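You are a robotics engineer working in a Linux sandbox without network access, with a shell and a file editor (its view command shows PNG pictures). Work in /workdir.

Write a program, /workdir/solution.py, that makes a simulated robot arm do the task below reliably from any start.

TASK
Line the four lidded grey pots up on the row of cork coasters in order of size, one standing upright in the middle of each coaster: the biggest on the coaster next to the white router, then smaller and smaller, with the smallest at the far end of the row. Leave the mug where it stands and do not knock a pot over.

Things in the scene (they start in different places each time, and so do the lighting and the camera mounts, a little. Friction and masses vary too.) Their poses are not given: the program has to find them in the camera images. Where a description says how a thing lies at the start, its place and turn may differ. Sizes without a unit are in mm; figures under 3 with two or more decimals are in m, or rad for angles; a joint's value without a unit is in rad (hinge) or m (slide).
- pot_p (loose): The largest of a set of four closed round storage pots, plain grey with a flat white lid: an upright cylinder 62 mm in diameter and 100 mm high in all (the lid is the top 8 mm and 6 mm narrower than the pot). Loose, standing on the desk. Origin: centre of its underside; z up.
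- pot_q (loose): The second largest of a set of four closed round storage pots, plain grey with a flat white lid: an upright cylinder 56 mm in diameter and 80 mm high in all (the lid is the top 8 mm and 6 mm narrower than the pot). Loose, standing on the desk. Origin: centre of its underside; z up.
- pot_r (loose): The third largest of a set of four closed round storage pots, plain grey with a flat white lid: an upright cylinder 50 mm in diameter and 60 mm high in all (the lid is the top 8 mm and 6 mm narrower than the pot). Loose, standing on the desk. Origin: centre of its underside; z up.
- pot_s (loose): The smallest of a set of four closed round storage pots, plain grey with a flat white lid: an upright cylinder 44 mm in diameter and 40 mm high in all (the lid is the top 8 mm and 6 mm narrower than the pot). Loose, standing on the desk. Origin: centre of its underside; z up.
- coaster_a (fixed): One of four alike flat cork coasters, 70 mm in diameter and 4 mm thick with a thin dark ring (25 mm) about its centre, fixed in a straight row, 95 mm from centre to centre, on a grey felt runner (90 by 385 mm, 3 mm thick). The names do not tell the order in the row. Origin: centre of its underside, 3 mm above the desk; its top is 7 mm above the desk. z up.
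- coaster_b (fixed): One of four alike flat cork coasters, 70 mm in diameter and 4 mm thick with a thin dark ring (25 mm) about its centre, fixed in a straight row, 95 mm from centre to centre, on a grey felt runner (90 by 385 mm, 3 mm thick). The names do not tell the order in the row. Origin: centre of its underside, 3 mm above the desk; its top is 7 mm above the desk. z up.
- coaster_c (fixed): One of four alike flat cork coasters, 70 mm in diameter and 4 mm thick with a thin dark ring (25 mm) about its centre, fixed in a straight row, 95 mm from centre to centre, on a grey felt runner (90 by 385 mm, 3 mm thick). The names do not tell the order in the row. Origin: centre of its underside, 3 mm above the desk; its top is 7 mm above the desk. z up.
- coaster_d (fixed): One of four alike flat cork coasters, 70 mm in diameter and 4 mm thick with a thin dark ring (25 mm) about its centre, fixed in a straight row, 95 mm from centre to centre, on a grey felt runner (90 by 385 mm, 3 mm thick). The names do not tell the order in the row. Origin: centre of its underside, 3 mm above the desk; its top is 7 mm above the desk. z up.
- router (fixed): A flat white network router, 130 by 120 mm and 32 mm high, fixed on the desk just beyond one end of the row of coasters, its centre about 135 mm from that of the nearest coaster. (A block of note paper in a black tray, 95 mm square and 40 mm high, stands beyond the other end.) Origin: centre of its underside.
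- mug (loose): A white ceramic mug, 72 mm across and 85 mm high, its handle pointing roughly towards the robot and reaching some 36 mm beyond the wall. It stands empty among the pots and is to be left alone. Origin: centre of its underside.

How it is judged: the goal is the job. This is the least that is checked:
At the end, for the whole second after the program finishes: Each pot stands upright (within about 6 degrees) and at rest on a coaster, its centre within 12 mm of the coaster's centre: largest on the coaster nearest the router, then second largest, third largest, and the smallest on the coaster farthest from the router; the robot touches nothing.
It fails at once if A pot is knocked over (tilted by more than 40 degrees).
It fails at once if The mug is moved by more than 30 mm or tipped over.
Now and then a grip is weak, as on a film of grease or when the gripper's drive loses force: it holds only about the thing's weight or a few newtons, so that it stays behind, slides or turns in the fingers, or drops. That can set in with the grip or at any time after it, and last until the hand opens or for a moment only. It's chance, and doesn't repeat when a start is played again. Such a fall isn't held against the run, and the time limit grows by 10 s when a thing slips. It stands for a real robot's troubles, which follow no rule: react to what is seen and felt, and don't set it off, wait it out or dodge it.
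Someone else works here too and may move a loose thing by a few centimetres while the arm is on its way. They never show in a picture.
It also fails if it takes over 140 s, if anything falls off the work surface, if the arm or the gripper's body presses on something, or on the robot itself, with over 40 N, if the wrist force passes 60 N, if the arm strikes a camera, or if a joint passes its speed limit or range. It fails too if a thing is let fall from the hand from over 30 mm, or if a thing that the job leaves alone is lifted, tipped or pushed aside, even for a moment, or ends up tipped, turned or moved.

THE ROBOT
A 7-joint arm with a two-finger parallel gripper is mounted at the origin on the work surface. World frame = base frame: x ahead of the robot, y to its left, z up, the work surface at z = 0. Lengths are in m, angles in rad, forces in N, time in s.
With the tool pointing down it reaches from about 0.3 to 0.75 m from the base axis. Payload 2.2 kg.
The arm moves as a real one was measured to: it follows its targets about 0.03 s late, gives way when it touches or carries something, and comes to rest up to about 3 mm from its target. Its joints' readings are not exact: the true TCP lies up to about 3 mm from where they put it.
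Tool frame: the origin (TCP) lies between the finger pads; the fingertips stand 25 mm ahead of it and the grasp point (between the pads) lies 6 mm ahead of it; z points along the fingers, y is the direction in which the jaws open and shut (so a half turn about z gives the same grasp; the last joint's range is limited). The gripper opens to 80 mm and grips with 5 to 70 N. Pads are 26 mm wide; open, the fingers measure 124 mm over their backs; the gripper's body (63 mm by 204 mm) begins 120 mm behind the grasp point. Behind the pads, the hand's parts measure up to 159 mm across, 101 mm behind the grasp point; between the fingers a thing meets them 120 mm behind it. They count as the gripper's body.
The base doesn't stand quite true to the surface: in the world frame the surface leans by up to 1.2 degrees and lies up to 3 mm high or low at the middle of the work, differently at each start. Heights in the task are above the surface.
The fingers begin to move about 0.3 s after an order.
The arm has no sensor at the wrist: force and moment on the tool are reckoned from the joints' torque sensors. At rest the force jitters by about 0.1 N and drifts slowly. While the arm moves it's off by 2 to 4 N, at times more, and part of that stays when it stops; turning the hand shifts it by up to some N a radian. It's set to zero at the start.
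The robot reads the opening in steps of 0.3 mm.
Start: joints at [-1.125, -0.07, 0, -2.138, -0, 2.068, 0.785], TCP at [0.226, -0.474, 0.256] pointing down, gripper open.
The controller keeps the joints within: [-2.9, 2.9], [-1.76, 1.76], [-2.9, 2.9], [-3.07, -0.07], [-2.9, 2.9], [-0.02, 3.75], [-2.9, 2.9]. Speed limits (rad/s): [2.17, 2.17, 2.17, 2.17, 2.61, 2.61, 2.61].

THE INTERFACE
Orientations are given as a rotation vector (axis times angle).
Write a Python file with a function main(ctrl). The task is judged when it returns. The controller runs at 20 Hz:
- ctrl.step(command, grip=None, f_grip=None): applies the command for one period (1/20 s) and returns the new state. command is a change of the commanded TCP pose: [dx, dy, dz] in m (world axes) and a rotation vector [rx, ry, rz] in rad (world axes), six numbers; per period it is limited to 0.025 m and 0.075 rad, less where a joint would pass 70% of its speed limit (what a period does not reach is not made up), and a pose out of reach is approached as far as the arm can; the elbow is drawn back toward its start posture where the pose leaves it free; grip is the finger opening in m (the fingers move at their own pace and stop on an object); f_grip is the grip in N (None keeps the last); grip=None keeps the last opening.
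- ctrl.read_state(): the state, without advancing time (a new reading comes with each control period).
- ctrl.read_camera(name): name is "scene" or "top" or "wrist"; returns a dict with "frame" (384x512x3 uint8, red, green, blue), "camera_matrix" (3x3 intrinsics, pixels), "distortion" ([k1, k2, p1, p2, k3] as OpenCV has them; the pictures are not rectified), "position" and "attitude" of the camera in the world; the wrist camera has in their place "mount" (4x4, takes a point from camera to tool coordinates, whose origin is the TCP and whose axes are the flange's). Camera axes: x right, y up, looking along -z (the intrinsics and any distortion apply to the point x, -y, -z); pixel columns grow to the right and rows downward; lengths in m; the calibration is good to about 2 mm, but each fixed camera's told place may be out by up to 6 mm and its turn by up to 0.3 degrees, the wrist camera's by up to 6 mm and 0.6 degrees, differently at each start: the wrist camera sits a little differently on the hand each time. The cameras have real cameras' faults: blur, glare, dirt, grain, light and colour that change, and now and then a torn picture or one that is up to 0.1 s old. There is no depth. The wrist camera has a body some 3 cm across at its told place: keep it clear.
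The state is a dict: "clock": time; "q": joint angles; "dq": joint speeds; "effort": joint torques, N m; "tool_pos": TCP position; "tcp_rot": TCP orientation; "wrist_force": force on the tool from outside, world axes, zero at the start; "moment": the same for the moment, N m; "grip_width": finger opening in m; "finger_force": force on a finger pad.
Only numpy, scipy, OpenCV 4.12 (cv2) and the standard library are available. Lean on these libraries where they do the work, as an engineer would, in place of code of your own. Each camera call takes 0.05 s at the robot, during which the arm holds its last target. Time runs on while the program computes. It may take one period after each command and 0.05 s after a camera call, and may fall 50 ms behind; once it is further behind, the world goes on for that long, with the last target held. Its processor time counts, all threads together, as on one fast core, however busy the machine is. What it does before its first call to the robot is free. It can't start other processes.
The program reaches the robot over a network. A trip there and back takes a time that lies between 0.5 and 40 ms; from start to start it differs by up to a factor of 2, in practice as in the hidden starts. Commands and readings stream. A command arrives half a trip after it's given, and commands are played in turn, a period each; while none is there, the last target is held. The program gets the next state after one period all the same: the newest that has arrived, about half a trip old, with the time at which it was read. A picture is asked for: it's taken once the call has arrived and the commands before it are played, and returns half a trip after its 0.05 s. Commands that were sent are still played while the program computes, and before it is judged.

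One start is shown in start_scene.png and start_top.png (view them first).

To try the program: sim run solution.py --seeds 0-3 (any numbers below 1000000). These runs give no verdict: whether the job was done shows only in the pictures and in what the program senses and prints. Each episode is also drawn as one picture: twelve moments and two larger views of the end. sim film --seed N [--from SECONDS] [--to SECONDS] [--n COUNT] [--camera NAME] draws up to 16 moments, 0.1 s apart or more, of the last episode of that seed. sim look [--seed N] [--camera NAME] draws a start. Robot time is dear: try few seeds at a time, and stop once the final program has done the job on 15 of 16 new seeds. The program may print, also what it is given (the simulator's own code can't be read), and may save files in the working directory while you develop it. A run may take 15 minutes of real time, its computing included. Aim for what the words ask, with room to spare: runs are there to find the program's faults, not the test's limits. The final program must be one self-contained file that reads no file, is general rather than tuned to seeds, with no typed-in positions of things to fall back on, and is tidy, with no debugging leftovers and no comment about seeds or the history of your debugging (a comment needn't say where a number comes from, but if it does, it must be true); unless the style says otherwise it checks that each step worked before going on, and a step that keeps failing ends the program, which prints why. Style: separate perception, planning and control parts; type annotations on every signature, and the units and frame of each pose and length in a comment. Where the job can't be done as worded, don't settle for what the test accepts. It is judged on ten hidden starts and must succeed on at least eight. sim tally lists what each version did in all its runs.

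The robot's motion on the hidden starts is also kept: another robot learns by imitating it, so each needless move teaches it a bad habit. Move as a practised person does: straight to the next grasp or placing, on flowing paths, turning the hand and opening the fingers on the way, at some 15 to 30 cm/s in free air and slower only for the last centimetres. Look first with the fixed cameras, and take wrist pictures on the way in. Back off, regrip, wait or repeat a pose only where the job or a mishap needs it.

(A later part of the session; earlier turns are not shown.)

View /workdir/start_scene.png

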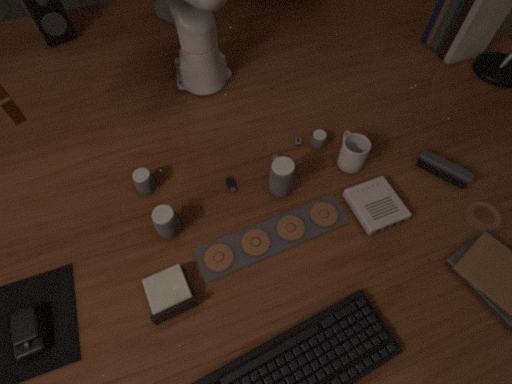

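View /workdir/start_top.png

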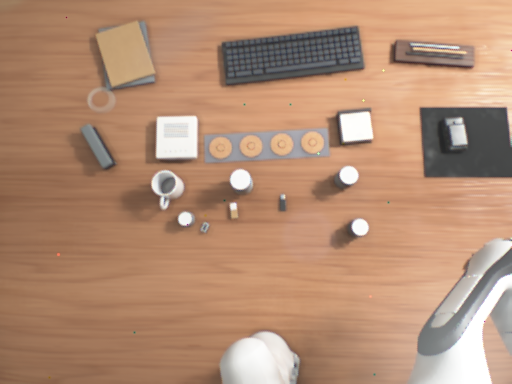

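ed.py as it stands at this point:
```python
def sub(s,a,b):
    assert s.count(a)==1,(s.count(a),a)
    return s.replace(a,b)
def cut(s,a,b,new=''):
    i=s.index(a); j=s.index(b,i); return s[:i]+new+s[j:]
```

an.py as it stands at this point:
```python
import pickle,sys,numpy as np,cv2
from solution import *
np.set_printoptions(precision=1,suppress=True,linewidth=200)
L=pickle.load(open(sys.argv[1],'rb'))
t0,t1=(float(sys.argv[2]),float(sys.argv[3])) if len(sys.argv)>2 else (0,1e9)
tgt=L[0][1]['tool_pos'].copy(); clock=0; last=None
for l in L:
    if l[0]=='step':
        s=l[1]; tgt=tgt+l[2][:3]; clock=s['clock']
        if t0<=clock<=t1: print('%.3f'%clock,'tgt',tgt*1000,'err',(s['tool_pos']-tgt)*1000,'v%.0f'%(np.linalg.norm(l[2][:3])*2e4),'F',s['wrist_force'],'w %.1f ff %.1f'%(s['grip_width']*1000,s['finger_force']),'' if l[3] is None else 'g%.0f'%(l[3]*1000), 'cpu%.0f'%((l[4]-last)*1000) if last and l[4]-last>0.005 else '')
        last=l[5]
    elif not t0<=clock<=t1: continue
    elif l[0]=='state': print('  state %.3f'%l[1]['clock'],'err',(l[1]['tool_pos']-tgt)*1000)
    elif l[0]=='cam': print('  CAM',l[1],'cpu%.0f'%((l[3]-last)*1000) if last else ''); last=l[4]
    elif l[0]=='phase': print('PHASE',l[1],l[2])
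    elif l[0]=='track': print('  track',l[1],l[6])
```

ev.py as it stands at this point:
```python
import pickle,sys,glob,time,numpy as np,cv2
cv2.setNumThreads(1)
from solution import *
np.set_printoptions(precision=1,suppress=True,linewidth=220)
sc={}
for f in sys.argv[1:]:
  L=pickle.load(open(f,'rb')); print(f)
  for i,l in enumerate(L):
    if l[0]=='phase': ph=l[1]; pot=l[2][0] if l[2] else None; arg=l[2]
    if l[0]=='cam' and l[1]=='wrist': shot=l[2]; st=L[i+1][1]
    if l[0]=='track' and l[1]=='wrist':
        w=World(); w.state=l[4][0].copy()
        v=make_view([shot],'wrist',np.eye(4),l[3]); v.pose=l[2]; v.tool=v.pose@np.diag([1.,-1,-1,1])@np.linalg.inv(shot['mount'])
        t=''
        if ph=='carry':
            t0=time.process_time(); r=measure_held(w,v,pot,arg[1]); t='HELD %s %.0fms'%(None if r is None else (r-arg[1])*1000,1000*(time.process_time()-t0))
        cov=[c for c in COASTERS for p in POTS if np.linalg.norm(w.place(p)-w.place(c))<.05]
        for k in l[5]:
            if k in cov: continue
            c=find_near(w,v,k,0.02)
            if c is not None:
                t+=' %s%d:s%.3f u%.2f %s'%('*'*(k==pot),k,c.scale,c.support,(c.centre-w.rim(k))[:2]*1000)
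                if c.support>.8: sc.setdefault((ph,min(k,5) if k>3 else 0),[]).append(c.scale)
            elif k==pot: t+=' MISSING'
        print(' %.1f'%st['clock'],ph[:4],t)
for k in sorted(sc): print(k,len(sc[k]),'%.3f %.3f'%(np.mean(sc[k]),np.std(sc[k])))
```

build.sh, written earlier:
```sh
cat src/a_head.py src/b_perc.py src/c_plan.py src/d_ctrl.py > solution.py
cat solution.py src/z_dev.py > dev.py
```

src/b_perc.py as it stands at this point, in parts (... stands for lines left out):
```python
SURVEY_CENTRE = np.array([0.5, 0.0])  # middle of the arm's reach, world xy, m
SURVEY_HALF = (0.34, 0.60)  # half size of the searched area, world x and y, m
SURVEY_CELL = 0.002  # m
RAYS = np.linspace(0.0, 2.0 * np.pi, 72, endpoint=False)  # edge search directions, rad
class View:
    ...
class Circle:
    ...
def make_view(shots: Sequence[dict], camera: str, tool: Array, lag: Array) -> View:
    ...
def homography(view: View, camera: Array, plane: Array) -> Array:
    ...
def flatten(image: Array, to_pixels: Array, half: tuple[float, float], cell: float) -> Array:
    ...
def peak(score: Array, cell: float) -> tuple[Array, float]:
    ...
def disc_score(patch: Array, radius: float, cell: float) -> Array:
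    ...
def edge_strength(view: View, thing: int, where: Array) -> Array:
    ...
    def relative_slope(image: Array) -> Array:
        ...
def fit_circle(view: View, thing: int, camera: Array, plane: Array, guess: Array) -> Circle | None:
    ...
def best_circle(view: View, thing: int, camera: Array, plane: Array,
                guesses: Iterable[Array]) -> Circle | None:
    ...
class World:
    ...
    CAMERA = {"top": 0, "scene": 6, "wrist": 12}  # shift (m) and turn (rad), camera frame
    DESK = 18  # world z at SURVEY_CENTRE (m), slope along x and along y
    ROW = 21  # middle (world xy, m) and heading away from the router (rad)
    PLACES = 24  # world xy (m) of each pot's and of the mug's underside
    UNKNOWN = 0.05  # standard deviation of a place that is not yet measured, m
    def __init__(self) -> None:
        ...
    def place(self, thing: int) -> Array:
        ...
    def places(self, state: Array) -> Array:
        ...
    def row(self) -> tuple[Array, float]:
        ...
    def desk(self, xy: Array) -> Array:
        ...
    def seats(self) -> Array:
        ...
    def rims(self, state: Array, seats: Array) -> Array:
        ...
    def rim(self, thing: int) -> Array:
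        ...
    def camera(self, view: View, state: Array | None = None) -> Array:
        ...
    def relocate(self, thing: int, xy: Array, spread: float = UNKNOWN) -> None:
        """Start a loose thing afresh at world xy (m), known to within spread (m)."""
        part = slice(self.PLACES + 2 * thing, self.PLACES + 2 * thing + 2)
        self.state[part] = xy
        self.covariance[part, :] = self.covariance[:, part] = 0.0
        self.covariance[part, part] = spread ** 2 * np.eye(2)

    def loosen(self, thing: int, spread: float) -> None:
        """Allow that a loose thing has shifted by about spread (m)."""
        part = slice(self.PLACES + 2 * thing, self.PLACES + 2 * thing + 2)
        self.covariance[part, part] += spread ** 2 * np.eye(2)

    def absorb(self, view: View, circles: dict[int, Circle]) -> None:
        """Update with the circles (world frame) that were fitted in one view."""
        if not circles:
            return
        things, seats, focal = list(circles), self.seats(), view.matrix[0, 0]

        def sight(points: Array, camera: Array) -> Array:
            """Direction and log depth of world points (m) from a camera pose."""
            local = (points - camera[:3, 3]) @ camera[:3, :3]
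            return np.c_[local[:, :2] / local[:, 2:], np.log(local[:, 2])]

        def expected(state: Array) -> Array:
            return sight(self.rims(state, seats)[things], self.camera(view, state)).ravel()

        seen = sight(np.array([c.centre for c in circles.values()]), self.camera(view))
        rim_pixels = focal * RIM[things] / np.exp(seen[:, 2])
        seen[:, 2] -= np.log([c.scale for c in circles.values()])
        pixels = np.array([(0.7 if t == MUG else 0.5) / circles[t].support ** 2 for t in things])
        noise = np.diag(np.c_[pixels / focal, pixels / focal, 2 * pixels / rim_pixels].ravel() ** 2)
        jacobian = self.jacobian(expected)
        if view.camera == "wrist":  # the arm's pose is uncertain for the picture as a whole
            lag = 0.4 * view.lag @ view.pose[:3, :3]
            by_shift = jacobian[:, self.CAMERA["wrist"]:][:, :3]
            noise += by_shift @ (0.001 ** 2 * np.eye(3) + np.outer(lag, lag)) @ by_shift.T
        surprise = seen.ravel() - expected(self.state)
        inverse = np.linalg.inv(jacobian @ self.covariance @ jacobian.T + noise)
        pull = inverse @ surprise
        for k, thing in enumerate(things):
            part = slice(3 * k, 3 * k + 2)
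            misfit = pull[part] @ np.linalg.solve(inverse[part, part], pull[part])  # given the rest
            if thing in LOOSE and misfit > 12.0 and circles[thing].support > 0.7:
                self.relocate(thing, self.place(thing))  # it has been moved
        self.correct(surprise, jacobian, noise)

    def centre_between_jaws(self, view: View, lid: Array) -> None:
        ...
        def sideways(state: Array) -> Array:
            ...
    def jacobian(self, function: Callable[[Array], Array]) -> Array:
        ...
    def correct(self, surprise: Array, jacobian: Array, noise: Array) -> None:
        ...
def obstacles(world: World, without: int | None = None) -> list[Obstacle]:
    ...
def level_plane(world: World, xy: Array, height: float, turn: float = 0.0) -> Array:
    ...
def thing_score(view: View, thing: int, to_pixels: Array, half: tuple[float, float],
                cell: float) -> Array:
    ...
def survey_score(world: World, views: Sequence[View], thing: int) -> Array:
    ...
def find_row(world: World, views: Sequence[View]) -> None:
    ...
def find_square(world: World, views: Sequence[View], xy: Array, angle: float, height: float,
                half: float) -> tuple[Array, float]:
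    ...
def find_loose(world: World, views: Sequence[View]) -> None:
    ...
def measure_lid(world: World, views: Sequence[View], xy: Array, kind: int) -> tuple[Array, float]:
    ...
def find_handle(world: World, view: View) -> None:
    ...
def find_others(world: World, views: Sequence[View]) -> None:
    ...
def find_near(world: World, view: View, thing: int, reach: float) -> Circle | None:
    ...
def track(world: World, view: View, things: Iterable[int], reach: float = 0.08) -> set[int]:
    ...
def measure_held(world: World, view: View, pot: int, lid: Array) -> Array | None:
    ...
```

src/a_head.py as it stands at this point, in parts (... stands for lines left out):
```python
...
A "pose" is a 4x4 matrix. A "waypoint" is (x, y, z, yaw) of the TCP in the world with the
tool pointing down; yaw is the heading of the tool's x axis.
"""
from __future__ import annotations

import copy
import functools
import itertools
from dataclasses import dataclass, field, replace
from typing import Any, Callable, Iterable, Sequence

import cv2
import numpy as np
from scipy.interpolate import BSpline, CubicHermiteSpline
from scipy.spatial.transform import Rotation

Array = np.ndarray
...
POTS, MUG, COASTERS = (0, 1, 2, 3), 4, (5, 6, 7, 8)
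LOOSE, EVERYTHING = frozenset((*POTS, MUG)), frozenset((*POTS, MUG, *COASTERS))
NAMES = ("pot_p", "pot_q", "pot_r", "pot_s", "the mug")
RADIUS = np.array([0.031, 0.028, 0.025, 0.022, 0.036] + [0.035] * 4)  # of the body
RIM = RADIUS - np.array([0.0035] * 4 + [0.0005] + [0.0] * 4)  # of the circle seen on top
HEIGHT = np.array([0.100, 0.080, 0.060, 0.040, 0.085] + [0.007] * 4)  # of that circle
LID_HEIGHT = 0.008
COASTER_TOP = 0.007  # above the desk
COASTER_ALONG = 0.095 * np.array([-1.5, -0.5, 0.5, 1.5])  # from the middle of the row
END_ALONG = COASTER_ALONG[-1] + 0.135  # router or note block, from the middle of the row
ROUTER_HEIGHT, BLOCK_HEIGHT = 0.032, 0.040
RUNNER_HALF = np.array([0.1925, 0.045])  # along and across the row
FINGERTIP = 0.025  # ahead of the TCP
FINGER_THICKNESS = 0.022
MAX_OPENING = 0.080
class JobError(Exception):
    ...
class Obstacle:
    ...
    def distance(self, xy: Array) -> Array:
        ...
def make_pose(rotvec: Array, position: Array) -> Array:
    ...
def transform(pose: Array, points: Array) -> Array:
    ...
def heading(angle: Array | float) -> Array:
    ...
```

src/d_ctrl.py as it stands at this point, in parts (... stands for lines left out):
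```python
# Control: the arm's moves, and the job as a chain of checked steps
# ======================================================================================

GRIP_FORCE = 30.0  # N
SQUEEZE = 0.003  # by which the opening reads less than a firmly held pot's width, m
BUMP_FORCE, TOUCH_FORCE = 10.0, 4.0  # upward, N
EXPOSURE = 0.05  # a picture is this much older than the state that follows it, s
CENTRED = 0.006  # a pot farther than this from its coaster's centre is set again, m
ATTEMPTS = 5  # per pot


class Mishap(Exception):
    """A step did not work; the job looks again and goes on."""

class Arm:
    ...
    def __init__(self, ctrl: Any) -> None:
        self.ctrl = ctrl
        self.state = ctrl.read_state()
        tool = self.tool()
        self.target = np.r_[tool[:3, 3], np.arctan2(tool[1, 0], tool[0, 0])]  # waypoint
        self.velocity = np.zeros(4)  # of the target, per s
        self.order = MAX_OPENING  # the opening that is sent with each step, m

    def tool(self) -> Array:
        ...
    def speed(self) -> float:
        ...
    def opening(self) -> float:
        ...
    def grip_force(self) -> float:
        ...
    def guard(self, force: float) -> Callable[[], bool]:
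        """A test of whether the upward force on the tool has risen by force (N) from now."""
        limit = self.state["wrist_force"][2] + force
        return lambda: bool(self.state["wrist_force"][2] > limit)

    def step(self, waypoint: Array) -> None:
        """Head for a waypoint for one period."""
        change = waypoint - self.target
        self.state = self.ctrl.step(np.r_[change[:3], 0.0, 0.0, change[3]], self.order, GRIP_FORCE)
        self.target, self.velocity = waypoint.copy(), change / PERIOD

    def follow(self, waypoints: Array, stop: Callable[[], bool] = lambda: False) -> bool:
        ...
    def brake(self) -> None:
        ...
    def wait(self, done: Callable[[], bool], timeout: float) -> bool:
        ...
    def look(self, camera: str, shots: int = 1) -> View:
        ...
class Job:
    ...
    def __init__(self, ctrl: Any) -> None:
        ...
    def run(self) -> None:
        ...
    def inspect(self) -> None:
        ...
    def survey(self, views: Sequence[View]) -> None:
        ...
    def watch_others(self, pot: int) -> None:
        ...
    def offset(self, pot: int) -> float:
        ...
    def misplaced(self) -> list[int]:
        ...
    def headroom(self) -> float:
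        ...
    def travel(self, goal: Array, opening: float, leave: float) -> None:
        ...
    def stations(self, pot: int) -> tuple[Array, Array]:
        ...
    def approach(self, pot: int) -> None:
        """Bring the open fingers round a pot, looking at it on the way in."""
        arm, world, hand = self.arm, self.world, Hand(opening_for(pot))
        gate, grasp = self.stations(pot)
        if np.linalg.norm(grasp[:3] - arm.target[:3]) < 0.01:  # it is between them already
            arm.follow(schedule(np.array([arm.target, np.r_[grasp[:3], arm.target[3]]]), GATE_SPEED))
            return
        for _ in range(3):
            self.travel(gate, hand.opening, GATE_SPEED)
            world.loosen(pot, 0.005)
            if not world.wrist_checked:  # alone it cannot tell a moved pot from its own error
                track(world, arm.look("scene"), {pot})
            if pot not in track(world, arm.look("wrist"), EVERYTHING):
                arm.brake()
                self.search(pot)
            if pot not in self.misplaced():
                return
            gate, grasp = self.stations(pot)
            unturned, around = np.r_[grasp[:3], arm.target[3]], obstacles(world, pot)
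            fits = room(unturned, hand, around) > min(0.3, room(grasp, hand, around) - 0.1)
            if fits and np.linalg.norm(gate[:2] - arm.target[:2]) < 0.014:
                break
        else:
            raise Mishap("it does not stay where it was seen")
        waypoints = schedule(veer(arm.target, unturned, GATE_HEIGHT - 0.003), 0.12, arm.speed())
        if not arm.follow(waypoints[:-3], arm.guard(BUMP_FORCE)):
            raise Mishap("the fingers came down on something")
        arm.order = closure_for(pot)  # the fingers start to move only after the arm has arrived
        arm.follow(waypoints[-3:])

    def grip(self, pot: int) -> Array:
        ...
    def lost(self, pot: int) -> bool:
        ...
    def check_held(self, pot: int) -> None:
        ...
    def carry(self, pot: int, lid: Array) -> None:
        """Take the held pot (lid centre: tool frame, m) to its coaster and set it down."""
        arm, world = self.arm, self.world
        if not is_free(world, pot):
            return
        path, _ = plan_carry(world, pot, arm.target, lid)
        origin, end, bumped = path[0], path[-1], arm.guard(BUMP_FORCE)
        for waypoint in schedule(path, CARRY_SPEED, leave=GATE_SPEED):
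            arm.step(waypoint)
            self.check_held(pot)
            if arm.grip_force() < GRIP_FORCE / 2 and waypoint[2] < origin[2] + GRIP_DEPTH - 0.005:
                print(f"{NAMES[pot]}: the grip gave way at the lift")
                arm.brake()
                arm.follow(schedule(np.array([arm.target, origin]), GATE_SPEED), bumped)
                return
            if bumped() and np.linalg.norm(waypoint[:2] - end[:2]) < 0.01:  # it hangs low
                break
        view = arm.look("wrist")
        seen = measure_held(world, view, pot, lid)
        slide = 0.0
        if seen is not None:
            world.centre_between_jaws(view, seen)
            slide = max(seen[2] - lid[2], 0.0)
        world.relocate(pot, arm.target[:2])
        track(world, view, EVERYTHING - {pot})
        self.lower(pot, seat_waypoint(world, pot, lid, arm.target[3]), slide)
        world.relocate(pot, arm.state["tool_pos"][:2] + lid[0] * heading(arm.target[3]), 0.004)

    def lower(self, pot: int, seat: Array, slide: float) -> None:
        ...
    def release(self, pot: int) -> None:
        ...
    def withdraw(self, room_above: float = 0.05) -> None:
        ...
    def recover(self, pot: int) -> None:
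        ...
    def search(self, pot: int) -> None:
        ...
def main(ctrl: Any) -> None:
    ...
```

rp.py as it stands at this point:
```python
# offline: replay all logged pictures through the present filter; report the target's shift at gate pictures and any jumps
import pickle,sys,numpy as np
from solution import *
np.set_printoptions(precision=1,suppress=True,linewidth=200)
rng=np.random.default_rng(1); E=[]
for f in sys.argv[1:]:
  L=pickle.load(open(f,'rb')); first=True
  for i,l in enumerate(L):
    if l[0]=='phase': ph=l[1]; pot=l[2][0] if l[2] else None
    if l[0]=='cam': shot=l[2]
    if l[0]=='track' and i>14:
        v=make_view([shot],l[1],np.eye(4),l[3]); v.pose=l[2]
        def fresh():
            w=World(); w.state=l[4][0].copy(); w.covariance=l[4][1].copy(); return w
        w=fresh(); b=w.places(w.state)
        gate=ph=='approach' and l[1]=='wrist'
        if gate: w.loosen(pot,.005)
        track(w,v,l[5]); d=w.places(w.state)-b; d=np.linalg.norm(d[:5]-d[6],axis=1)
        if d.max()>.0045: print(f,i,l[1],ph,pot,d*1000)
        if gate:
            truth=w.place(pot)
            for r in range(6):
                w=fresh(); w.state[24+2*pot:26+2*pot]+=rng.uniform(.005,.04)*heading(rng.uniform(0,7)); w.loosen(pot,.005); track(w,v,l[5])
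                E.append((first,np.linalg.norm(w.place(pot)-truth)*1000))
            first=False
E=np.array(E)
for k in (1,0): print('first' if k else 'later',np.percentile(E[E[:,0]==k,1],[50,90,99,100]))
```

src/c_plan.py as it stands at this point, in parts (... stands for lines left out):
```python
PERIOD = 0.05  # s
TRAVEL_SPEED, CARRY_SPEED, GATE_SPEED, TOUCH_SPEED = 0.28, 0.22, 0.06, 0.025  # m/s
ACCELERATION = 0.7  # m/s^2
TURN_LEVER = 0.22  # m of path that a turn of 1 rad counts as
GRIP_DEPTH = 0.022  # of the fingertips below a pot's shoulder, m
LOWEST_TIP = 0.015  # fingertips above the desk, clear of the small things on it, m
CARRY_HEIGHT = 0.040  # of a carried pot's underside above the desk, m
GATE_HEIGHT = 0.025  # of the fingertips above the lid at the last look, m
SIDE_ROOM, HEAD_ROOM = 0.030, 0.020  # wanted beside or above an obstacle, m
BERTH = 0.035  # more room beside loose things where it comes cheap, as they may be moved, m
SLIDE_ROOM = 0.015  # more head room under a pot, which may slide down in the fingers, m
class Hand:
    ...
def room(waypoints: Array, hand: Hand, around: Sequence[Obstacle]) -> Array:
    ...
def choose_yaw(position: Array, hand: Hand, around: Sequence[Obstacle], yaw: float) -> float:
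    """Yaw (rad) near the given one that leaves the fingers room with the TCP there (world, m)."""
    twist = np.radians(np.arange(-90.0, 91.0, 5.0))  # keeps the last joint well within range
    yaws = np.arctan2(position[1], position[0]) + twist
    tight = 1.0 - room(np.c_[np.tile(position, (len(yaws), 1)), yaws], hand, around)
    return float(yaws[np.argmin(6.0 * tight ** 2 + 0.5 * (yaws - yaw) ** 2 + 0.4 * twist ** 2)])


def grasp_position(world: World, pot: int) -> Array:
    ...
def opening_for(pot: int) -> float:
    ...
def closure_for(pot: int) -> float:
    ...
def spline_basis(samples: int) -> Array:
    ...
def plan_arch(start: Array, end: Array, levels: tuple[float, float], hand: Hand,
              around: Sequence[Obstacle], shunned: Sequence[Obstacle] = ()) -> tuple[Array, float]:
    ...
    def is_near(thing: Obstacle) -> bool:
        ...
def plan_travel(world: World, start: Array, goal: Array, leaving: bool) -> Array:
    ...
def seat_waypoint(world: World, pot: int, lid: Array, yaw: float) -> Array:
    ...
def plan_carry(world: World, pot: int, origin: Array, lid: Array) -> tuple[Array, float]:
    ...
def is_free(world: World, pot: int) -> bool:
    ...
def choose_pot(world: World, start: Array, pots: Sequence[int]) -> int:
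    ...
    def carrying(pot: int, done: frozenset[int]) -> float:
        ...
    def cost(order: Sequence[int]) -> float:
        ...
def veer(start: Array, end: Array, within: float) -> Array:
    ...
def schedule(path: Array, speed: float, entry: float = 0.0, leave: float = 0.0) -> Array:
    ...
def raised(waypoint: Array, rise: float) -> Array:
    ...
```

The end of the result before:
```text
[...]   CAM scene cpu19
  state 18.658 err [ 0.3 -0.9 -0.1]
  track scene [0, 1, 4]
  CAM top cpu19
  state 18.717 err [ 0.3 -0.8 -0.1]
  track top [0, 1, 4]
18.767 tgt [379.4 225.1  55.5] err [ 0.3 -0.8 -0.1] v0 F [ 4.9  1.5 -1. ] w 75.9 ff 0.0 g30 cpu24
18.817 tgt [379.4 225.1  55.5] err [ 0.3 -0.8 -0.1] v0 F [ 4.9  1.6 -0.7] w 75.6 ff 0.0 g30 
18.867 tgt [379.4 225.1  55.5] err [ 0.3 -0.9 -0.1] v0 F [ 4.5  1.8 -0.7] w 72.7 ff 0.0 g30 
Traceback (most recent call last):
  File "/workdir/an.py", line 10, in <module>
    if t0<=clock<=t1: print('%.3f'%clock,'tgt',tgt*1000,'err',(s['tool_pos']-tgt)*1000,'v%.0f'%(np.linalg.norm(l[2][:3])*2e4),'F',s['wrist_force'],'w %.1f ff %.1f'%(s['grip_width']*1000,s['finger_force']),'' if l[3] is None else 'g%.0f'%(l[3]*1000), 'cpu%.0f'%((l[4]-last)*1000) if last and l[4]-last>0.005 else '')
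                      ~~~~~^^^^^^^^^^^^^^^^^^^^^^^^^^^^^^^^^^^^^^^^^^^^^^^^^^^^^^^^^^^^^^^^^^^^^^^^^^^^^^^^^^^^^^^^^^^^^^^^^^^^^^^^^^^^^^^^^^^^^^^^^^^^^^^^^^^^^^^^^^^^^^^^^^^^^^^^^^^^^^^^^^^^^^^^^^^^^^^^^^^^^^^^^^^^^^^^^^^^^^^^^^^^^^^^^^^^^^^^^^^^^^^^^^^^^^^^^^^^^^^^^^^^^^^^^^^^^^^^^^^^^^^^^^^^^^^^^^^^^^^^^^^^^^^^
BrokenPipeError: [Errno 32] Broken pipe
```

```bash
cd /workdir; python3 - <<'E'
from ed import *
s=open('src/b_perc.py').read()
s=cut(s,"    def loosen","    def absorb")
open('src/b_perc.py','w').write(s)
s=open('src/a_head.py').read()
s=sub(s,"import itertools\n","import itertools\nfrom collections import deque\n")
open('src/a_head.py','w').write(s)
s=open('src/d_ctrl.py').read()
s=cut(s,"            world.loosen(pot","            if pot not in track(world, arm.look(\"wrist\")",'''            # The pot may have been moved, so only what is seen now counts. Until the wrist
            # camera's own error is known, the scene camera has a say as well.
            if world.wrist_checked or pot not in track(world, arm.look("scene"), {pot}):
                world.relocate(pot, world.place(pot))
''')
s=sub(s,"CENTRED = 0.006","CENTRED = 0.007")
s=sub(s,"        self.order = MAX","        self.forces = deque([0.0], maxlen=7)  # the latest upward forces on the tool, N\n        self.order = MAX")
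s=sub(s,'''has risen by force (N) from now."""
        limit = self.state["wrist_force"][2] + force
        return lambda: bool(self.state["wrist_force"][2] > limit)''','''is force (N) above its level now."""
        limit = float(np.median(self.forces)) + force
        return lambda: self.forces[-1] > limit''')
s=sub(s,"change / PERIOD\n","change / PERIOD\n        self.forces.append(float(self.state[\"wrist_force\"][2]))\n")
s=sub(s,"                arm.follow(schedule(np.array([arm.target, origin]), GATE_SPEED), bumped)\n","                arm.follow(schedule(np.array([arm.target, origin]), GATE_SPEED * 0.75), touched)\n")
s=sub(s,"        origin, end, bumped = path[0], path[-1], arm.guard(BUMP_FORCE)\n","        origin, end = path[0], path[-1]\n        touched, bumped = arm.guard(TOUCH_FORCE), arm.guard(BUMP_FORCE)\n")
s=sub(s,"GATE_SPEED * 0.75","GATE_SPEED")
open('src/d_ctrl.py','w').write(s)
s=open('rp.py').read()
s=s.replace("w.loosen(pot,.005)","w.relocate(pot,w.place(pot))")
open('rp.py','w').write(s)
E
sh build.sh; python3 rp.py data/r_*.pkl; python3 - <<'E'
import pickle,glob,numpy as np
np.set_printoptions(precision=1,suppress=True,linewidth=200)
for f in sorted(glob.glob('/workdir/data/r_*.pkl')):
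    L=pickle.load(open(f,'rb')); F=[]
    for l in L:
        if l[0]=='step': F.append(l[1]['wrist_force'][2])
        if l[0]=='phase' and l[1]=='release': r=len(F); R=l
        if l[0]=='cam' and l[1]=='wrist' and 'R' in dir() and R: print(f[-9:],R[2],np.array(F[r-11:r]),'hold',np.round(F[r+1],1),'open',np.round(F[-1],1)); R=None
E
```

```text
data/r_27498.pkl 263 top release 1 [25.1  0.   0.   0.   0. ]
data/r_28124.pkl 36 wrist approach 2 [0.  0.  6.7 0.  0. ]
data/r_28124.pkl 208 scene grip 3 [20.1  0.1  0.5  0.1  0.1]
data/r_28436.pkl 78 top grip 1 [0.7 0.4 0.4 4.5 0.5]
data/r_30027.pkl 43 wrist approach 2 [0.1 0.1 4.6 0.1 0. ]
data/r_30027.pkl 339 scene grip 1 [21.7  0.   0.2  0.8  0.1]
data/r_31411.pkl 50 wrist approach 0 [17.1  0.2  0.1  0.1  0.7]
data/r_31411.pkl 73 wrist search 0 [8.2 0.1 0.2 0.3 0.8]
first [0.3 1.1 1.6 2. ]
later [0.3 1.  1.5 1.7]
25988.pkl (0,) [ 0.4 -0.7 -0.4  0.5 -0.2  0.3  0.5 -0.1  0.9  1.2 12.4] hold 7.4 open 2.7
25988.pkl (2,) [ 1.6  1.2  1.6  0.3  1.7  1.2  2.6  0.9  0.2  0.3 15.1] hold 0.3 open 1.2
25988.pkl (3,) [ 2.   2.1  1.8  0.5  0.8  0.2 -0.2  0.2  0.6  3.8  6. ] hold 7.7 open 0.7
25988.pkl (1,) [-1.6  0.3  1.4  0.2  1.6 -0.4 -2.5 -1.   0.   0.2  6.2] hold 5.7 open 3.2
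27498.pkl (3,) [-2.1 -1.2 -2.2 -2.5 -2.9 -2.2 -1.4 -0.1 -2.1 -1.6 20.8] hold -2.3 open -1.2
27498.pkl (1,) [-1.9 -1.3 -3.6 -3.6 -3.8 -3.1 -2.8 -2.5 -3.4 -4.2  2.2] hold 2.0 open -2.5
27498.pkl (0,) [-4.9 -2.9 -2.7 -3.6 -4.5 -4.  -4.9 -2.4 -4.6 -0.5  1. ] hold 1.9 open -0.4
27498.pkl (2,) [-1.2 -2.5 -2.3 -1.4 -1.3 -1.1 -0.6 -0.9 -2.5 -2.6  3.6] hold -2.8 open -2.1
28124.pkl (2,) [-0.8 -0.6 -0.5  0.2  0.2 -0.8 -1.8  2.  -0.4 -0.6  4.5] hold 5.4 open -0.2
28124.pkl (3,) [ 0.8  1.6  0.3  0.9  0.2 -0.2 -1.  -0.9 -0.6 -0.6 11.2] hold 5.1 open 1.1
28124.pkl (1,) [-0.8 -1.3 -1.  -1.8 -3.3 -2.9 -2.8 -0.2  1.2  2.5  3.1] hold 6.5 open 1.1
28124.pkl (0,) [-2.8 -2.5 -1.7 -1.6 -0.7  0.3 -0.7 -1.4 -0.8 -1.4  7.3] hold -1.1 open 0.5
28436.pkl (1,) [-0.7 -1.3 -1.3 -1.6 -1.6 -0.4  0.6  0.   0.3 -1.  18. ] hold -2.6 open 0.2
28436.pkl (0,) [-1.3 -2.9 -1.1 -0.8 -1.4 -1.2 -0.8 -2.1 -1.4 -1.1  5.4] hold 2.7 open 0.6
28436.pkl (3,) [0.3 1.2 2.7 1.8 1.6 0.5 1.5 1.7 1.3 3.9 6.5] hold 8.3 open 1.7
28436.pkl (2,) [ 0.8  1.2  1.8 -0.  -0.2 -0.2 -0.5  0.9  0.2  2.6  4.2] hold 4.8 open 1.5
28896.pkl (3,) [ 2.9  3.   2.2 -0.4  0.6  1.3  1.6  1.3  1.1  1.7  4.3] hold 4.5 open 1.5
28896.pkl (2,) [-0.8  0.9  1.4  1.1  1.6 -0.9 -0.5 -1.1 -0.5 -0.7  5.3] hold 2.4 open 0.0
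28896.pkl (1,) [-0.1  1.2 -0.4 -1.8 -1.5  0.2 -0.1 -0.7 -1.8 -3.1  3.8] hold -1.7 open 0.8
28896.pkl (0,) [-2.6  0.2 -0.4 -1.3 -0.   0.7 -0.3 -0.3 -1.  -2.3 11.8] hold -0.1 open 1.9
29188.pkl (3,) [ 2.9 -1.1 -1.6 -3.2 -1.1 -0.6 -0.   0.6 -0.7 -2.  20.8] hold -1.4 open -1.4
29188.pkl (0,) [-2.8 -2.9 -2.  -1.7 -3.6 -3.3 -3.3 -2.2 -3.4 -4.3 14.6] hold -4.7 open -1.3
29188.pkl (1,) [-0.5 -2.7 -2.  -0.8 -0.6 -2.4 -2.4 -1.2  0.4  0.2  4.4] hold 4.4 open 1.5
29188.pkl (2,) [ 0.2 -0.5 -0.3 -0.4 -0.2  0.5 -2.  -1.4  0.  -0.2  5.4] hold 7.0 open -0.3
29353.pkl (1,) [-1.  -0.9 -1.4 -1.4 -0.9 -1.9 -1.8 -1.7 -1.2  2.9  6.6] hold 6.3 open 1.4
29353.pkl (3,) [ 0.4  1.7  2.   0.2 -0.6 -1.2  0.1 -0.7 -0.7  2.5  5.2] hold 5.4 open 0.8
29353.pkl (2,) [ 0.   0.5  0.4  0.1 -1.8 -1.   0.2  0.2  2.3  3.3  5.8] hold 6.3 open 2.8
29353.pkl (0,) [-1.6 -1.  -1.6 -1.5 -1.2 -0.3  1.2  0.1 -1.1 -2.3  5.8] hold -1.6 open 0.8
30027.pkl (2,) [-2.4 -2.4 -2.4 -1.9 -2.4 -1.5 -1.8 -1.7 -2.  -2.   8.7] hold 3.1 open -1.4
30027.pkl (3,) [-1.4 -0.3 -0.3 -1.3 -2.8 -2.9 -0.  -2.  -2.1  0.7  1.5] hold 1.5 open 0.3
30027.pkl (1,) [-1.6 -0.5 -1.8 -3.  -2.4 -1.6 -2.  -2.3 -2.8 -2.1  3.9] hold -0.2 open 1.0
30027.pkl (0,) [-1.  -1.7 -1.3 -2.8 -2.8 -1.9 -1.6 -1.9 -2.9 -2.6  7. ] hold -2.0 open -0.6
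31411.pkl (0,) [-0.5 -0.2 -1.9 -1.1 -1.8 -1.8 -1.9 -2.   1.4 -0.7  9.5] hold 5.2 open 1.0
31411.pkl (1,) [-1.9 -0.7 -2.6 -3.9 -2.6 -1.9 -2.4 -2.9 -2.1 -2.2 12.9] hold -1.7 open -0.3
31411.pkl (2,) [-5.7 -2.7  0.4  0.3 -0.3 -0.3 -1.2 -2.4  5.1 10.  10.8] hold 11.0 open -0.8
31411.pkl (2,) [ 0.6  1.4  1.4  1.5 -0.1 -0.7  0.   0.5  0.6  3.2  5.1] hold 7.0 open 1.3
31411.pkl (3,) [-0.7  1.3  2.1  0.8  0.1 -0.9  1.5  0.4 -0.   3.   5.2] hold 7.3 open -0.2
32698.pkl (0,) [-1.6 -1.5 -1.1 -1.2 -0.6 -2.2 -2.2 -2.4 -1.4 -0.5  2.7] hold 5.4 open -0.5
32698.pkl (1,) [-1.8 -0.8 -0.5 -0.6 -0.7 -1.  -2.3 -1.4  1.1  1.   7.2] hold 5.5 open 2.7
32698.pkl (2,) [-1.1 -0.1  0.2 -0.2 -1.  -1.  -1.6 -0.8  0.2  2.   4.6] hold 5.8 open 1.5
32698.pkl (3,) [ 0.6  1.2  1.9  1.2 -0.  -0.4 -0.8 -1.   0.  -0.   9.3] hold 5.5 open 0.3
32784.pkl (0,) [-1.6 -0.6  0.6  0.9  1.   0.2 -2.2 -1.5 -0.7 -0.8  7.4] hold 4.6 open 0.6
32784.pkl (2,) [0.3 0.3 1.5 1.7 0.4 1.  1.9 1.9 1.7 4.  7.6] hold 9.3 open 1.4
32784.pkl (3,) [-0.4  1.3  0.1 -0.1 -0.2 -1.  -0.3  1.   1.8  2.2  5.1] hold 6.2 open 1.5
32784.pkl (1,) [ 0.6 -0.2  0.7  0.9 -1.3 -2.2 -0.1 -0.1  3.5  4.   6.4] hold 8.1 open 1.7
```

```bash
cd /workdir; sed -i 's/0.4 \* twist \*\* 2/0.25 * twist ** 2/' src/c_plan.py; sh build.sh; cat dev.py > inj.py; cat >> inj.py <<'E'

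# fault injection: lower carry, open the jaws briefly in mid-carry, and blind one search
CARRY_HEIGHT = 0.026
_carry, _step, _search = Job.carry, Spy.step, Job.search
INJ = {'n': 0, 'tick': None, 'blind': 0}
def carry(self, pot, lid):
    INJ['n'] += 1; INJ['tick'] = 0 if INJ['n'] in (1, 4) else None
    return _carry(self, pot, lid)
def step(s, cmd, grip=None, f_grip=None):
    if INJ['tick'] is not None:
        INJ['tick'] += 1
        if 12 <= INJ['tick'] < 15: grip = 0.08
    return _step(s, cmd, grip, f_grip)
_t2 = track
def track(world, view, things, *a):
    if a and INJ['n'] == 4 and INJ['blind'] < 3:
        INJ['blind'] += 1; return set()
    return _t2(world, view, things, *a)
Job.carry, Spy.step = carry, step
E
sim run inj.py --seeds 10
```

```text
seed 10: ran (37.6 s, 1.14 s of it while the program computed)
  peaks (forces smoothed over 0.04 s; joint_speed as a share of its limit): {'wrist_N': 11.91, 'joint_speed': 0.39}
  printed:
    pot_p: it slipped out of the fingers
    pot_r: it slipped out of the fingers
    pot_p stands 4.7 mm from its coaster's centre
    pot_q stands 1.5 mm from its coaster's centre
    pot_r stands 3.4 mm from its coaster's centre
    pot_s stands 1.3 mm from its coaster's centre
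    data/r_32698.pkl clock 36.2333
seed 10 drawn, picture: /workdir/pics/film_21_10.png
1 run
```

```bash
cd /workdir; python3 an.py data/r_32698.pkl 3.8 8.2 | cut -c1-130;  python3 ev.py data/r_32698.pkl
```

View /workdir/pics/film_21_10.png

```text
3.833 tgt [ 424.  -349.9  121.2] err [-1.2 -5.5 -1.7] v216 F [-0.9 -1.2 -3.4] w 59.3 ff 30.0 g42 
3.883 tgt [ 429.2 -340.4  121.3] err [-2.2 -5.8 -0.9] v216 F [-2.  -1.3 -2.6] w 59.3 ff 30.0 g42 
3.933 tgt [ 434.3 -330.9  121.4] err [-2.9 -6.2 -0.5] v216 F [-0.4 -0.9 -1.3] w 59.3 ff 30.0 g42 
3.983 tgt [ 439.4 -321.4  121.4] err [-3.  -6.3 -0.6] v216 F [-0.1 -2.2 -2.5] w 61.0 ff 2.9 g42 
4.033 tgt [ 444.5 -311.8  121.5] err [-2.6 -6.3 -0.7] v216 F [-1.8 -1.8 -2.3] w 64.8 ff 0.0 g42 
4.083 tgt [ 449.6 -302.3  121.6] err [-2.  -6.3 -0.5] v216 F [-1.3 -0.8 -0.8] w 69.5 ff 0.0 g42 
4.133 tgt [ 455.  -292.9  121.7] err [-2.1 -6.  -0.2] v216 F [-1.9 -2.   0.5] w 71.0 ff 0.6 g42 
4.183 tgt [ 460.7 -283.7  121.7] err [-2.7 -6.   0.1] v216 F [-1.9 -2.2  0. ] w 68.3 ff 0.3 g42 
4.233 tgt [ 466.7 -274.8  121.8] err [-3.6 -5.8  0.2] v216 F [-2.7 -0.1  0.7] w 64.2 ff 0.2 g42 
4.283 tgt [ 473.2 -266.1  121.9] err [-4.7 -5.3  0.2] v216 F [-1.8 -0.2 -1. ] w 59.3 ff 0.1 g42 
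4.333 tgt [ 480.3 -258.   122. ] err [-5.9 -4.5  0.4] v216 F [-1.2 -1.   0.6] w 54.6 ff 0.9 g42 
4.383 tgt [ 488.1 -250.6  122.1] err [-6.9 -3.6  0.7] v216 F [-7.2 -1.  12.9] w 49.9 ff 11.3 g42 
PHASE recover (0,)
4.433 tgt [ 494.  -245.   122.1] err [-4.4 -3.4  3.3] v162 F [-3.6 -1.9  5.8] w 45.0 ff 2.9 g80 
4.483 tgt [ 497.9 -241.3  122.2] err [-1.9 -2.2  5.4] v108 F [-2.  -1.6 11.2] w 43.2 ff 5.6 g80 
4.533 tgt [ 499.9 -239.4  122.2] err [ 0.2 -1.   6.8] v54 F [-2.8 -2.1  9.9] w 42.3 ff 5.3 g80 
4.583 tgt [ 499.9 -239.4  122.2] err [2.1 0.3 7.1] v0 F [-3.7 -1.5 12.8] w 42.0 ff 6.2 g80 
PHASE withdraw (0.025,)
4.633 tgt [ 499.9 -239.4  122.9] err [ 1.9 -0.6  6.3] v15 F [-4.8 -0.8  9.6] w 42.0 ff 5.6 g80 
4.683 tgt [ 499.9 -239.4  125.2] err [ 0.6 -2.5  3.7] v45 F [-4.5 -1.7  7.6] w 42.0 ff 5.1 g80 
4.733 tgt [ 499.9 -239.4  128.9] err [-0.4 -3.9 -0.1] v75 F [-3.5 -2.   2. ] w 43.8 ff 3.4 g80 
4.783 tgt [ 499.9 -239.4  134.2] err [-0.6 -3.7 -4.7] v105 F [-3.3 -0.8 -3.1] w 47.6 ff 0.8 g80 
4.833 tgt [ 499.9 -239.4  140.6] err [ 0.  -2.4 -8.6] v128 F [-2.1 -1.3 -3.4] w 52.0 ff 0.1 g80 
4.883 tgt [ 499.9 -239.4  145.8] err [ 1.  -1.2 -8.3] v105 F [-2.5 -0.3 -3.1] w 56.9 ff 0.0 g80 
4.933 tgt [ 499.9 -239.4  149.6] err [ 1.7 -0.7 -4.5] v75 F [-0.   0.  -2.1] w 61.9 ff 0.0 g80 
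4.983 tgt [ 499.9 -239.4  151.8] err [ 1.5 -0.6  0.2] v45 F [-1.1  1.3 -0.1] w 66.9 ff 0.0 g80 
5.033 tgt [ 499.9 -239.4  152.6] err [ 0.6 -0.7  3.7] v15 F [-0.9 -0.9  1. ] w 71.8 ff 0.0 g80 
PHASE search (0,)
  CAM wrist cpu0
  state 5.092 err [-0.2 -0.9  4.2]
  track wrist [0, 1, 5, 6]
PHASE approach (0,)
5.292 tgt [ 499.3 -239.6  152.8] err [ 0.4 -0.5 -1. ] v13 F [-1.4 -0.7 -0.2] w 80.0 ff 0.0 g80 cpu164
5.342 tgt [ 497.7 -240.2  153.6] err [ 2.  -0.3 -1.3] v38 F [-0.6  0.1 -0.2] w 80.0 ff 0.0 g80 
5.392 tgt [ 494.9 -241.2  155. ] err [ 4.1 -0.2 -1.8] v64 F [-0.   0.4 -1.3] w 80.0 ff 0.0 g80 
5.442 tgt [ 491.1 -242.6  156.8] err [ 5.6 -0.2 -2.5] v89 F [ 2.2  1.3 -0.4] w 80.0 ff 0.0 g80 
5.492 tgt [ 486.2 -244.4  159.2] err [ 6.5 -0.  -3.2] v115 F [ 0.1  1.2 -1.3] w 80.0 ff 0.0 g80 
5.542 tgt [ 480.6 -246.4  161.9] err [ 6.7  0.  -3.3] v131 F [-1.2 -0.6 -1.7] w 80.0 ff 0.0 g80 
5.592 tgt [ 475.8 -248.2  164.2] err [ 5.5 -0.4 -2.4] v112 F [-0.4  0.1  0.1] w 80.0 ff 0.0 g80 
5.642 tgt [ 472.1 -249.5  166. ] err [ 3.4 -1.2 -0.9] v87 F [-2.4 -0.2  1.4] w 80.0 ff 0.0 g80 
5.692 tgt [ 469.2 -250.6  166. ] err [ 1.7 -1.7  1.7] v61 F [-1.9 -1.3  1.1] w 80.0 ff 0.0 g80 
5.742 tgt [ 467.4 -251.2  162.7] err [ 0.2 -1.7  5.6] v75 F [-1.9 -1.4  1.2] w 80.0 ff 0.0 g80 
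5.792 tgt [ 466.5 -251.5  157.6] err [-1.  -1.   8.2] v105 F [-1.8 -1.   2.9] w 80.0 ff 0.0 g80 
5.842 tgt [ 466.2 -251.6  152.5] err [-1.7 -0.2  7.9] v103 F [-1.  -0.4  0.4] w 80.0 ff 0.0 g80 
5.892 tgt [ 466.2 -251.7  148.9] err [-1.6  0.2  4.5] v72 F [-0.7  0.5 -0.1] w 80.0 ff 0.0 g80 
  CAM scene cpu0
  state 5.950 err [-0.8  0.2 -2.5]
  track scene []
  CAM wrist cpu12
  state 6.000 err [-0.  -0.1 -4.9]
  track wrist [0, 5, 6, 7]
6.050 tgt [ 465.9 -251.7  144.8] err [ 0.6 -0.4 -0.2] v83 F [ 0.4  0.2 -0.1] w 80.0 ff 0.0 g80 cpu43
6.100 tgt [ 465.1 -252.   139.5] err [ 1.4 -0.4  5.4] v106 F [ 0.  -0.7  1. ] w 80.0 ff 0.0 g80 
6.150 tgt [ 464.1 -252.4  134. ] err [1.1 0.2 8.5] v112 F [ 1.  -0.7  2.7] w 80.0 ff 0.0 g80 
6.200 tgt [ 463.4 -252.6  128.5] err [-0.   0.7  8.6] v112 F [-1.9 -0.1  1.8] w 80.0 ff 0.0 g80 
6.250 tgt [ 463.4 -252.6  122.8] err [-1.3  0.7  6.6] v112 F [-2.1  1.2  0.6] w 80.0 ff 0.0 g80 
6.300 tgt [ 463.4 -252.6  117.2] err [-1.6  0.4  4.3] v112 F [-1.7 -0.8  0.9] w 80.0 ff 0.0 g80 
6.350 tgt [ 463.4 -252.6  111.6] err [-1.2  0.1  2.9] v112 F [-0.9 -0.4  0.9] w 80.0 ff 0.0 g80 
6.400 tgt [ 463.4 -252.6  106. ] err [-0.6  0.1  2.7] v112 F [-1.5  1.   1.2] w 80.0 ff 0.0 g80 
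6.450 tgt [ 463.4 -252.6  100.9] err [-0.2  0.1  3.1] v103 F [-0.7  0.8  1.1] w 80.0 ff 0.0 g80 
6.500 tgt [ 463.4 -252.6   97. ] err [-0.   0.2  2.7] v77 F [-1.5 -0.6  2.2] w 80.0 ff 0.0 g42 
6.550 tgt [ 463.4 -252.6   94.7] err [-0.1  0.1  1.4] v46 F [-0.6 -0.9  2.1] w 80.0 ff 0.0 g42 
6.600 tgt [ 463.4 -252.6   94. ] err [-0.2  0.  -0.4] v15 F [ 0.2 -1.   1.6] w 80.0 ff 0.0 g42 
PHASE grip (0,)
6.650 tgt [ 463.4 -252.6   94. ] err [-0.1 -0.1 -1.3] v0 F [-0.6 -1.2  0.6] w 80.0 ff 0.0 g42 
  CAM wrist cpu0
  state 6.708 err [ 0.1 -0.3 -1. ]
  track wrist [0, 5, 6, 7]
  CAM scene cpu39
  state 6.767 err [ 0.5 -0.4 -0.4]
  track scene [1, 2, 3, 4]
  CAM top cpu19
  state 6.817 err [ 0.6 -0.4 -0.1]
  track top [1, 2, 3, 4]
6.867 tgt [ 463.4 -252.6   94. ] err [ 0.6 -0.4 -0.1] v0 F [-1.3 -0.8  0.3] w 73.0 ff 0.0 g42 cpu18
6.917 tgt [ 463.4 -252.6   94. ] err [ 0.5 -0.5 -0.1] v0 F [-0.5 -0.8  0.5] w 68.3 ff 0.0 g42 
6.967 tgt [ 463.4 -252.6   94. ] err [ 0.4 -0.7 -0.1] v0 F [-0.6 -1.   0.2] w 63.4 ff 0.0 g42 
7.017 tgt [ 463.4 -252.6   94. ] err [ 0.3 -0.8 -0.1] v0 F [-1.3 -0.9  0.2] w 59.3 ff 30.0 g42 
PHASE carry (0, array([-0., -0., -0.]))
7.067 tgt [ 463.4 -252.6   94.8] err [ 0.3 -0.8 -0.9] v16 F [-1.  -0.9 -0.2] w 59.3 ff 30.0 g42 
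7.117 tgt [ 463.4 -252.6   97.2] err [ 0.4 -0.8 -3.2] v48 F [-0.8 -1.1 -2.3] w 59.3 ff 30.0 g42 
7.167 tgt [ 463.4 -252.6  101.1] err [ 0.3 -0.7 -6.3] v80 F [-0.6 -0.8 -4.1] w 59.3 ff 30.0 g42 
7.217 tgt [ 463.4 -252.6  106.7] err [ 0.3 -0.8 -9. ] v112 F [ 0.1  0.  -5.6] w 59.3 ff 30.0 g42 
7.267 tgt [ 463.4 -252.6  112.6] err [ 0.5 -1.2 -9.3] v117 F [-1.7 -1.6 -3.4] w 59.3 ff 30.0 g42 
7.317 tgt [ 463.7 -252.6  117.1] err [ 0.4 -1.5 -6.4] v91 F [-0.3  0.1 -3. ] w 59.3 ff 30.0 g42 
7.367 tgt [ 467.2 -252.6  119.2] err [-2.7 -1.6 -1.2] v81 F [-3.   0.1 -0.9] w 59.3 ff 30.0 g42 
7.417 tgt [ 472.4 -252.5  120. ] err [-6.  -1.2  2.8] v106 F [-3.6 -1.2  0.6] w 59.3 ff 30.0 g42 
7.467 tgt [ 479.2 -252.4  120.3] err [-8.6 -0.6  4.2] v137 F [-3.6  0.3  0.1] w 59.3 ff 30.0 g42 
7.517 tgt [ 487.5 -251.3  120.5] err [-10.1  -0.7   2.9] v168 F [-5.4 -2.5 -0.1] w 59.3 ff 30.0 g42 
7.567 tgt [ 497.1 -248.8  120.7] err [-10.4  -1.8   0.3] v198 F [-4.3 -2.4 -2.7] w 59.3 ff 30.0 g42 
7.617 tgt [ 506.8 -245.1  120.9] err [-9.3 -3.1 -2.2] v207 F [-3.7 -2.4 -3.7] w 59.3 ff 30.0 g42 
7.667 tgt [ 516.2 -241.8  121.1] err [-7.5 -3.  -3.4] v199 F [-0.8 -2.  -3.6] w 59.3 ff 30.0 g42 
7.717 tgt [ 524.7 -240.6  121.3] err [-5.5 -0.2 -3.3] v172 F [-0.1 -1.5 -2.6] w 59.3 ff 30.0 g42 
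7.767 tgt [ 532.4 -241.3  121.4] err [-4.2  3.5 -2.1] v155 F [-0.4  0.8 -3.3] w 59.3 ff 30.0 g42 
7.817 tgt [ 539.6 -244.1  121.6] err [-4.1  6.6 -0.8] v155 F [-1.2  1.5 -3.8] w 59.0 ff 20.9 g42 
7.867 tgt [ 545.6 -247.3  121.7] err [-3.7  7.   0.2] v136 F [-1.6  0.7 -1.5] w 59.3 ff 19.0 g42 
7.917 tgt [ 550.2 -249.7  121.7] err [-3.2  4.4  0.4] v104 F [-1.7  0.9 -0.7] w 58.1 ff 30.0 g42 
7.967 tgt [ 553.3 -251.4  121.4] err [-2.3  1.1 -0.2] v72 F [-1.  -1.1 -1. ] w 58.1 ff 30.0 g42 
  CAM wrist cpu0
  state 8.025 err [ 0.8 -2.5 -1.7]
  track wrist []
8.075 tgt [ 553.2 -251.5  118.7] err [ 1.5 -2.7 -0.3] v53 F [-0.5 -1.4 -1.2] w 58.1 ff 30.0 g42 cpu31
8.125 tgt [ 553.  -251.7  116. ] err [ 0.7 -1.2  0.9] v53 F [-1.4  0.1 -0.5] w 58.1 ff 30.0 g42 
8.175 tgt [ 552.7 -252.   113.4] err [-0.1  0.5  1.7] v53 F [-0.1  0.1 -0.3] w 58.1 ff 30.0 g42 
data/r_32698.pkl
 2.1 appr  *0:s0.995 u0.93 [-0.6  3.1] 5:s0.990 u0.90 [-2.5  4. ]
 2.8 grip  *0:s0.991 u0.89 [-0.1 -0.3] 5:s0.991 u0.89 [-1.1 -0.1]
 5.1 sear  *0:s1.006 u0.73 [-18.3   4.5] 1:s1.016 u0.90 [-0.9  1. ] 5:s0.991 u1.00 [-2.6  0.4] 6:s0.992 u0.70 [-2.7  0.2]
 6.0 appr  *0:s1.003 u0.95 [-3.3 -0.2] 5:s0.994 u1.00 [-0.7  0.4] 6:s0.994 u1.00 [-1.1  0.4] 7:s1.026 u0.74 [-2.8 -0.4]
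 6.7 grip  *0:s0.995 u0.90 [-0.9  0.3] 5:s0.994 u1.00 [-0.9  0.1] 6:s0.990 u0.93 [-0.9  0.3] 7:s1.032 u0.67 [-2.6 -0.7]
 8.0 carr HELD [ 0.  -0.1  4.6] 2ms
 9.1 rele  *0:s1.003 u0.89 [-3.4  3.2]
 10.8 appr  *1:s1.004 u0.99 [-0.7  0.8] 2:s1.019 u0.71 [ 0.  -1.2] 6:s0.991 u0.77 [-1.7  0.2] 7:s0.990 u1.00 [-1.5 -0.1] 8:s1.000 u1.00 [-1.1 -0.1]
 11.5 grip  *1:s0.998 u0.92 [-0.5  0. ] 7:s0.990 u1.00 [-1.1 -0.1] 8:s0.997 u0.94 [-1.   0.2]
 13.4 carr HELD [ 0.  -0.3 -1. ] 1ms 0:s1.007 u0.97 [-0.1  0.2]
 14.5 rele  0:s1.004 u0.98 [0.1 0.3] *1:s0.998 u0.90 [-0.9  1.6]
 16.6 appr  *2:s1.004 u0.95 [-0.9  1.2] 7:s0.987 u1.00 [-0.9  0.4] 8:s0.995 u1.00 [-0.7  0. ]
 17.3 grip  *2:s0.998 u0.90 [-0.4  0. ] 8:s0.997 u1.00 [-0.5 -0. ]
 25.9 appr  1:s0.994 u0.65 [0.2 0.6] *2:s1.009 u0.93 [-0.5  0.8] 7:s0.992 u1.00 [-0.7 -1.1] 8:s1.003 u0.95 [-0.8 -1.2]
 26.6 grip  *2:s1.023 u0.80 [ 0.4 -0.8] 7:s0.990 u1.00 [-0.7 -0.9] 8:s1.002 u0.80 [-0.9 -0.9]
 28.0 carr HELD [0.  0.2 0.1] 2ms 1:s1.003 u1.00 [-0.3  0.6]
 29.2 rele  1:s1.001 u1.00 [0.1 0.5] *2:s1.002 u0.84 [ 2.3 -0.5]
 31.3 appr  *3:s1.005 u0.98 [-0.5 -0.3]
 31.9 grip  *3:s0.997 u0.91 [-0.7  0.7]
 34.2 carr HELD [ 0.   0.1 -0.4] 8ms 2:s1.007 u1.00 [-0.   0.6]
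 35.4 rele  2:s1.004 u1.00 [0.3 0.5] *3:s0.996 u0.77 [-0.3  1. ]
 36.1 with  1:s0.998 u1.00 [0.4 0.7] 2:s1.009 u0.97 [0.4 0.3] 3:s1.000 u0.95 [0.3 0.2]
('approach', 0) 6 1.003 0.004
('approach', 5) 9 0.994 0.005
('carry', 0) 3 1.006 0.002
('grip', 0) 6 1.000 0.010
('grip', 5) 8 0.994 0.004
('release', 0) 6 1.002 0.002
('search', 0) 1 1.016 0.000
('search', 5) 1 0.991 0.000
('withdraw', 0) 3 1.002 0.005
```

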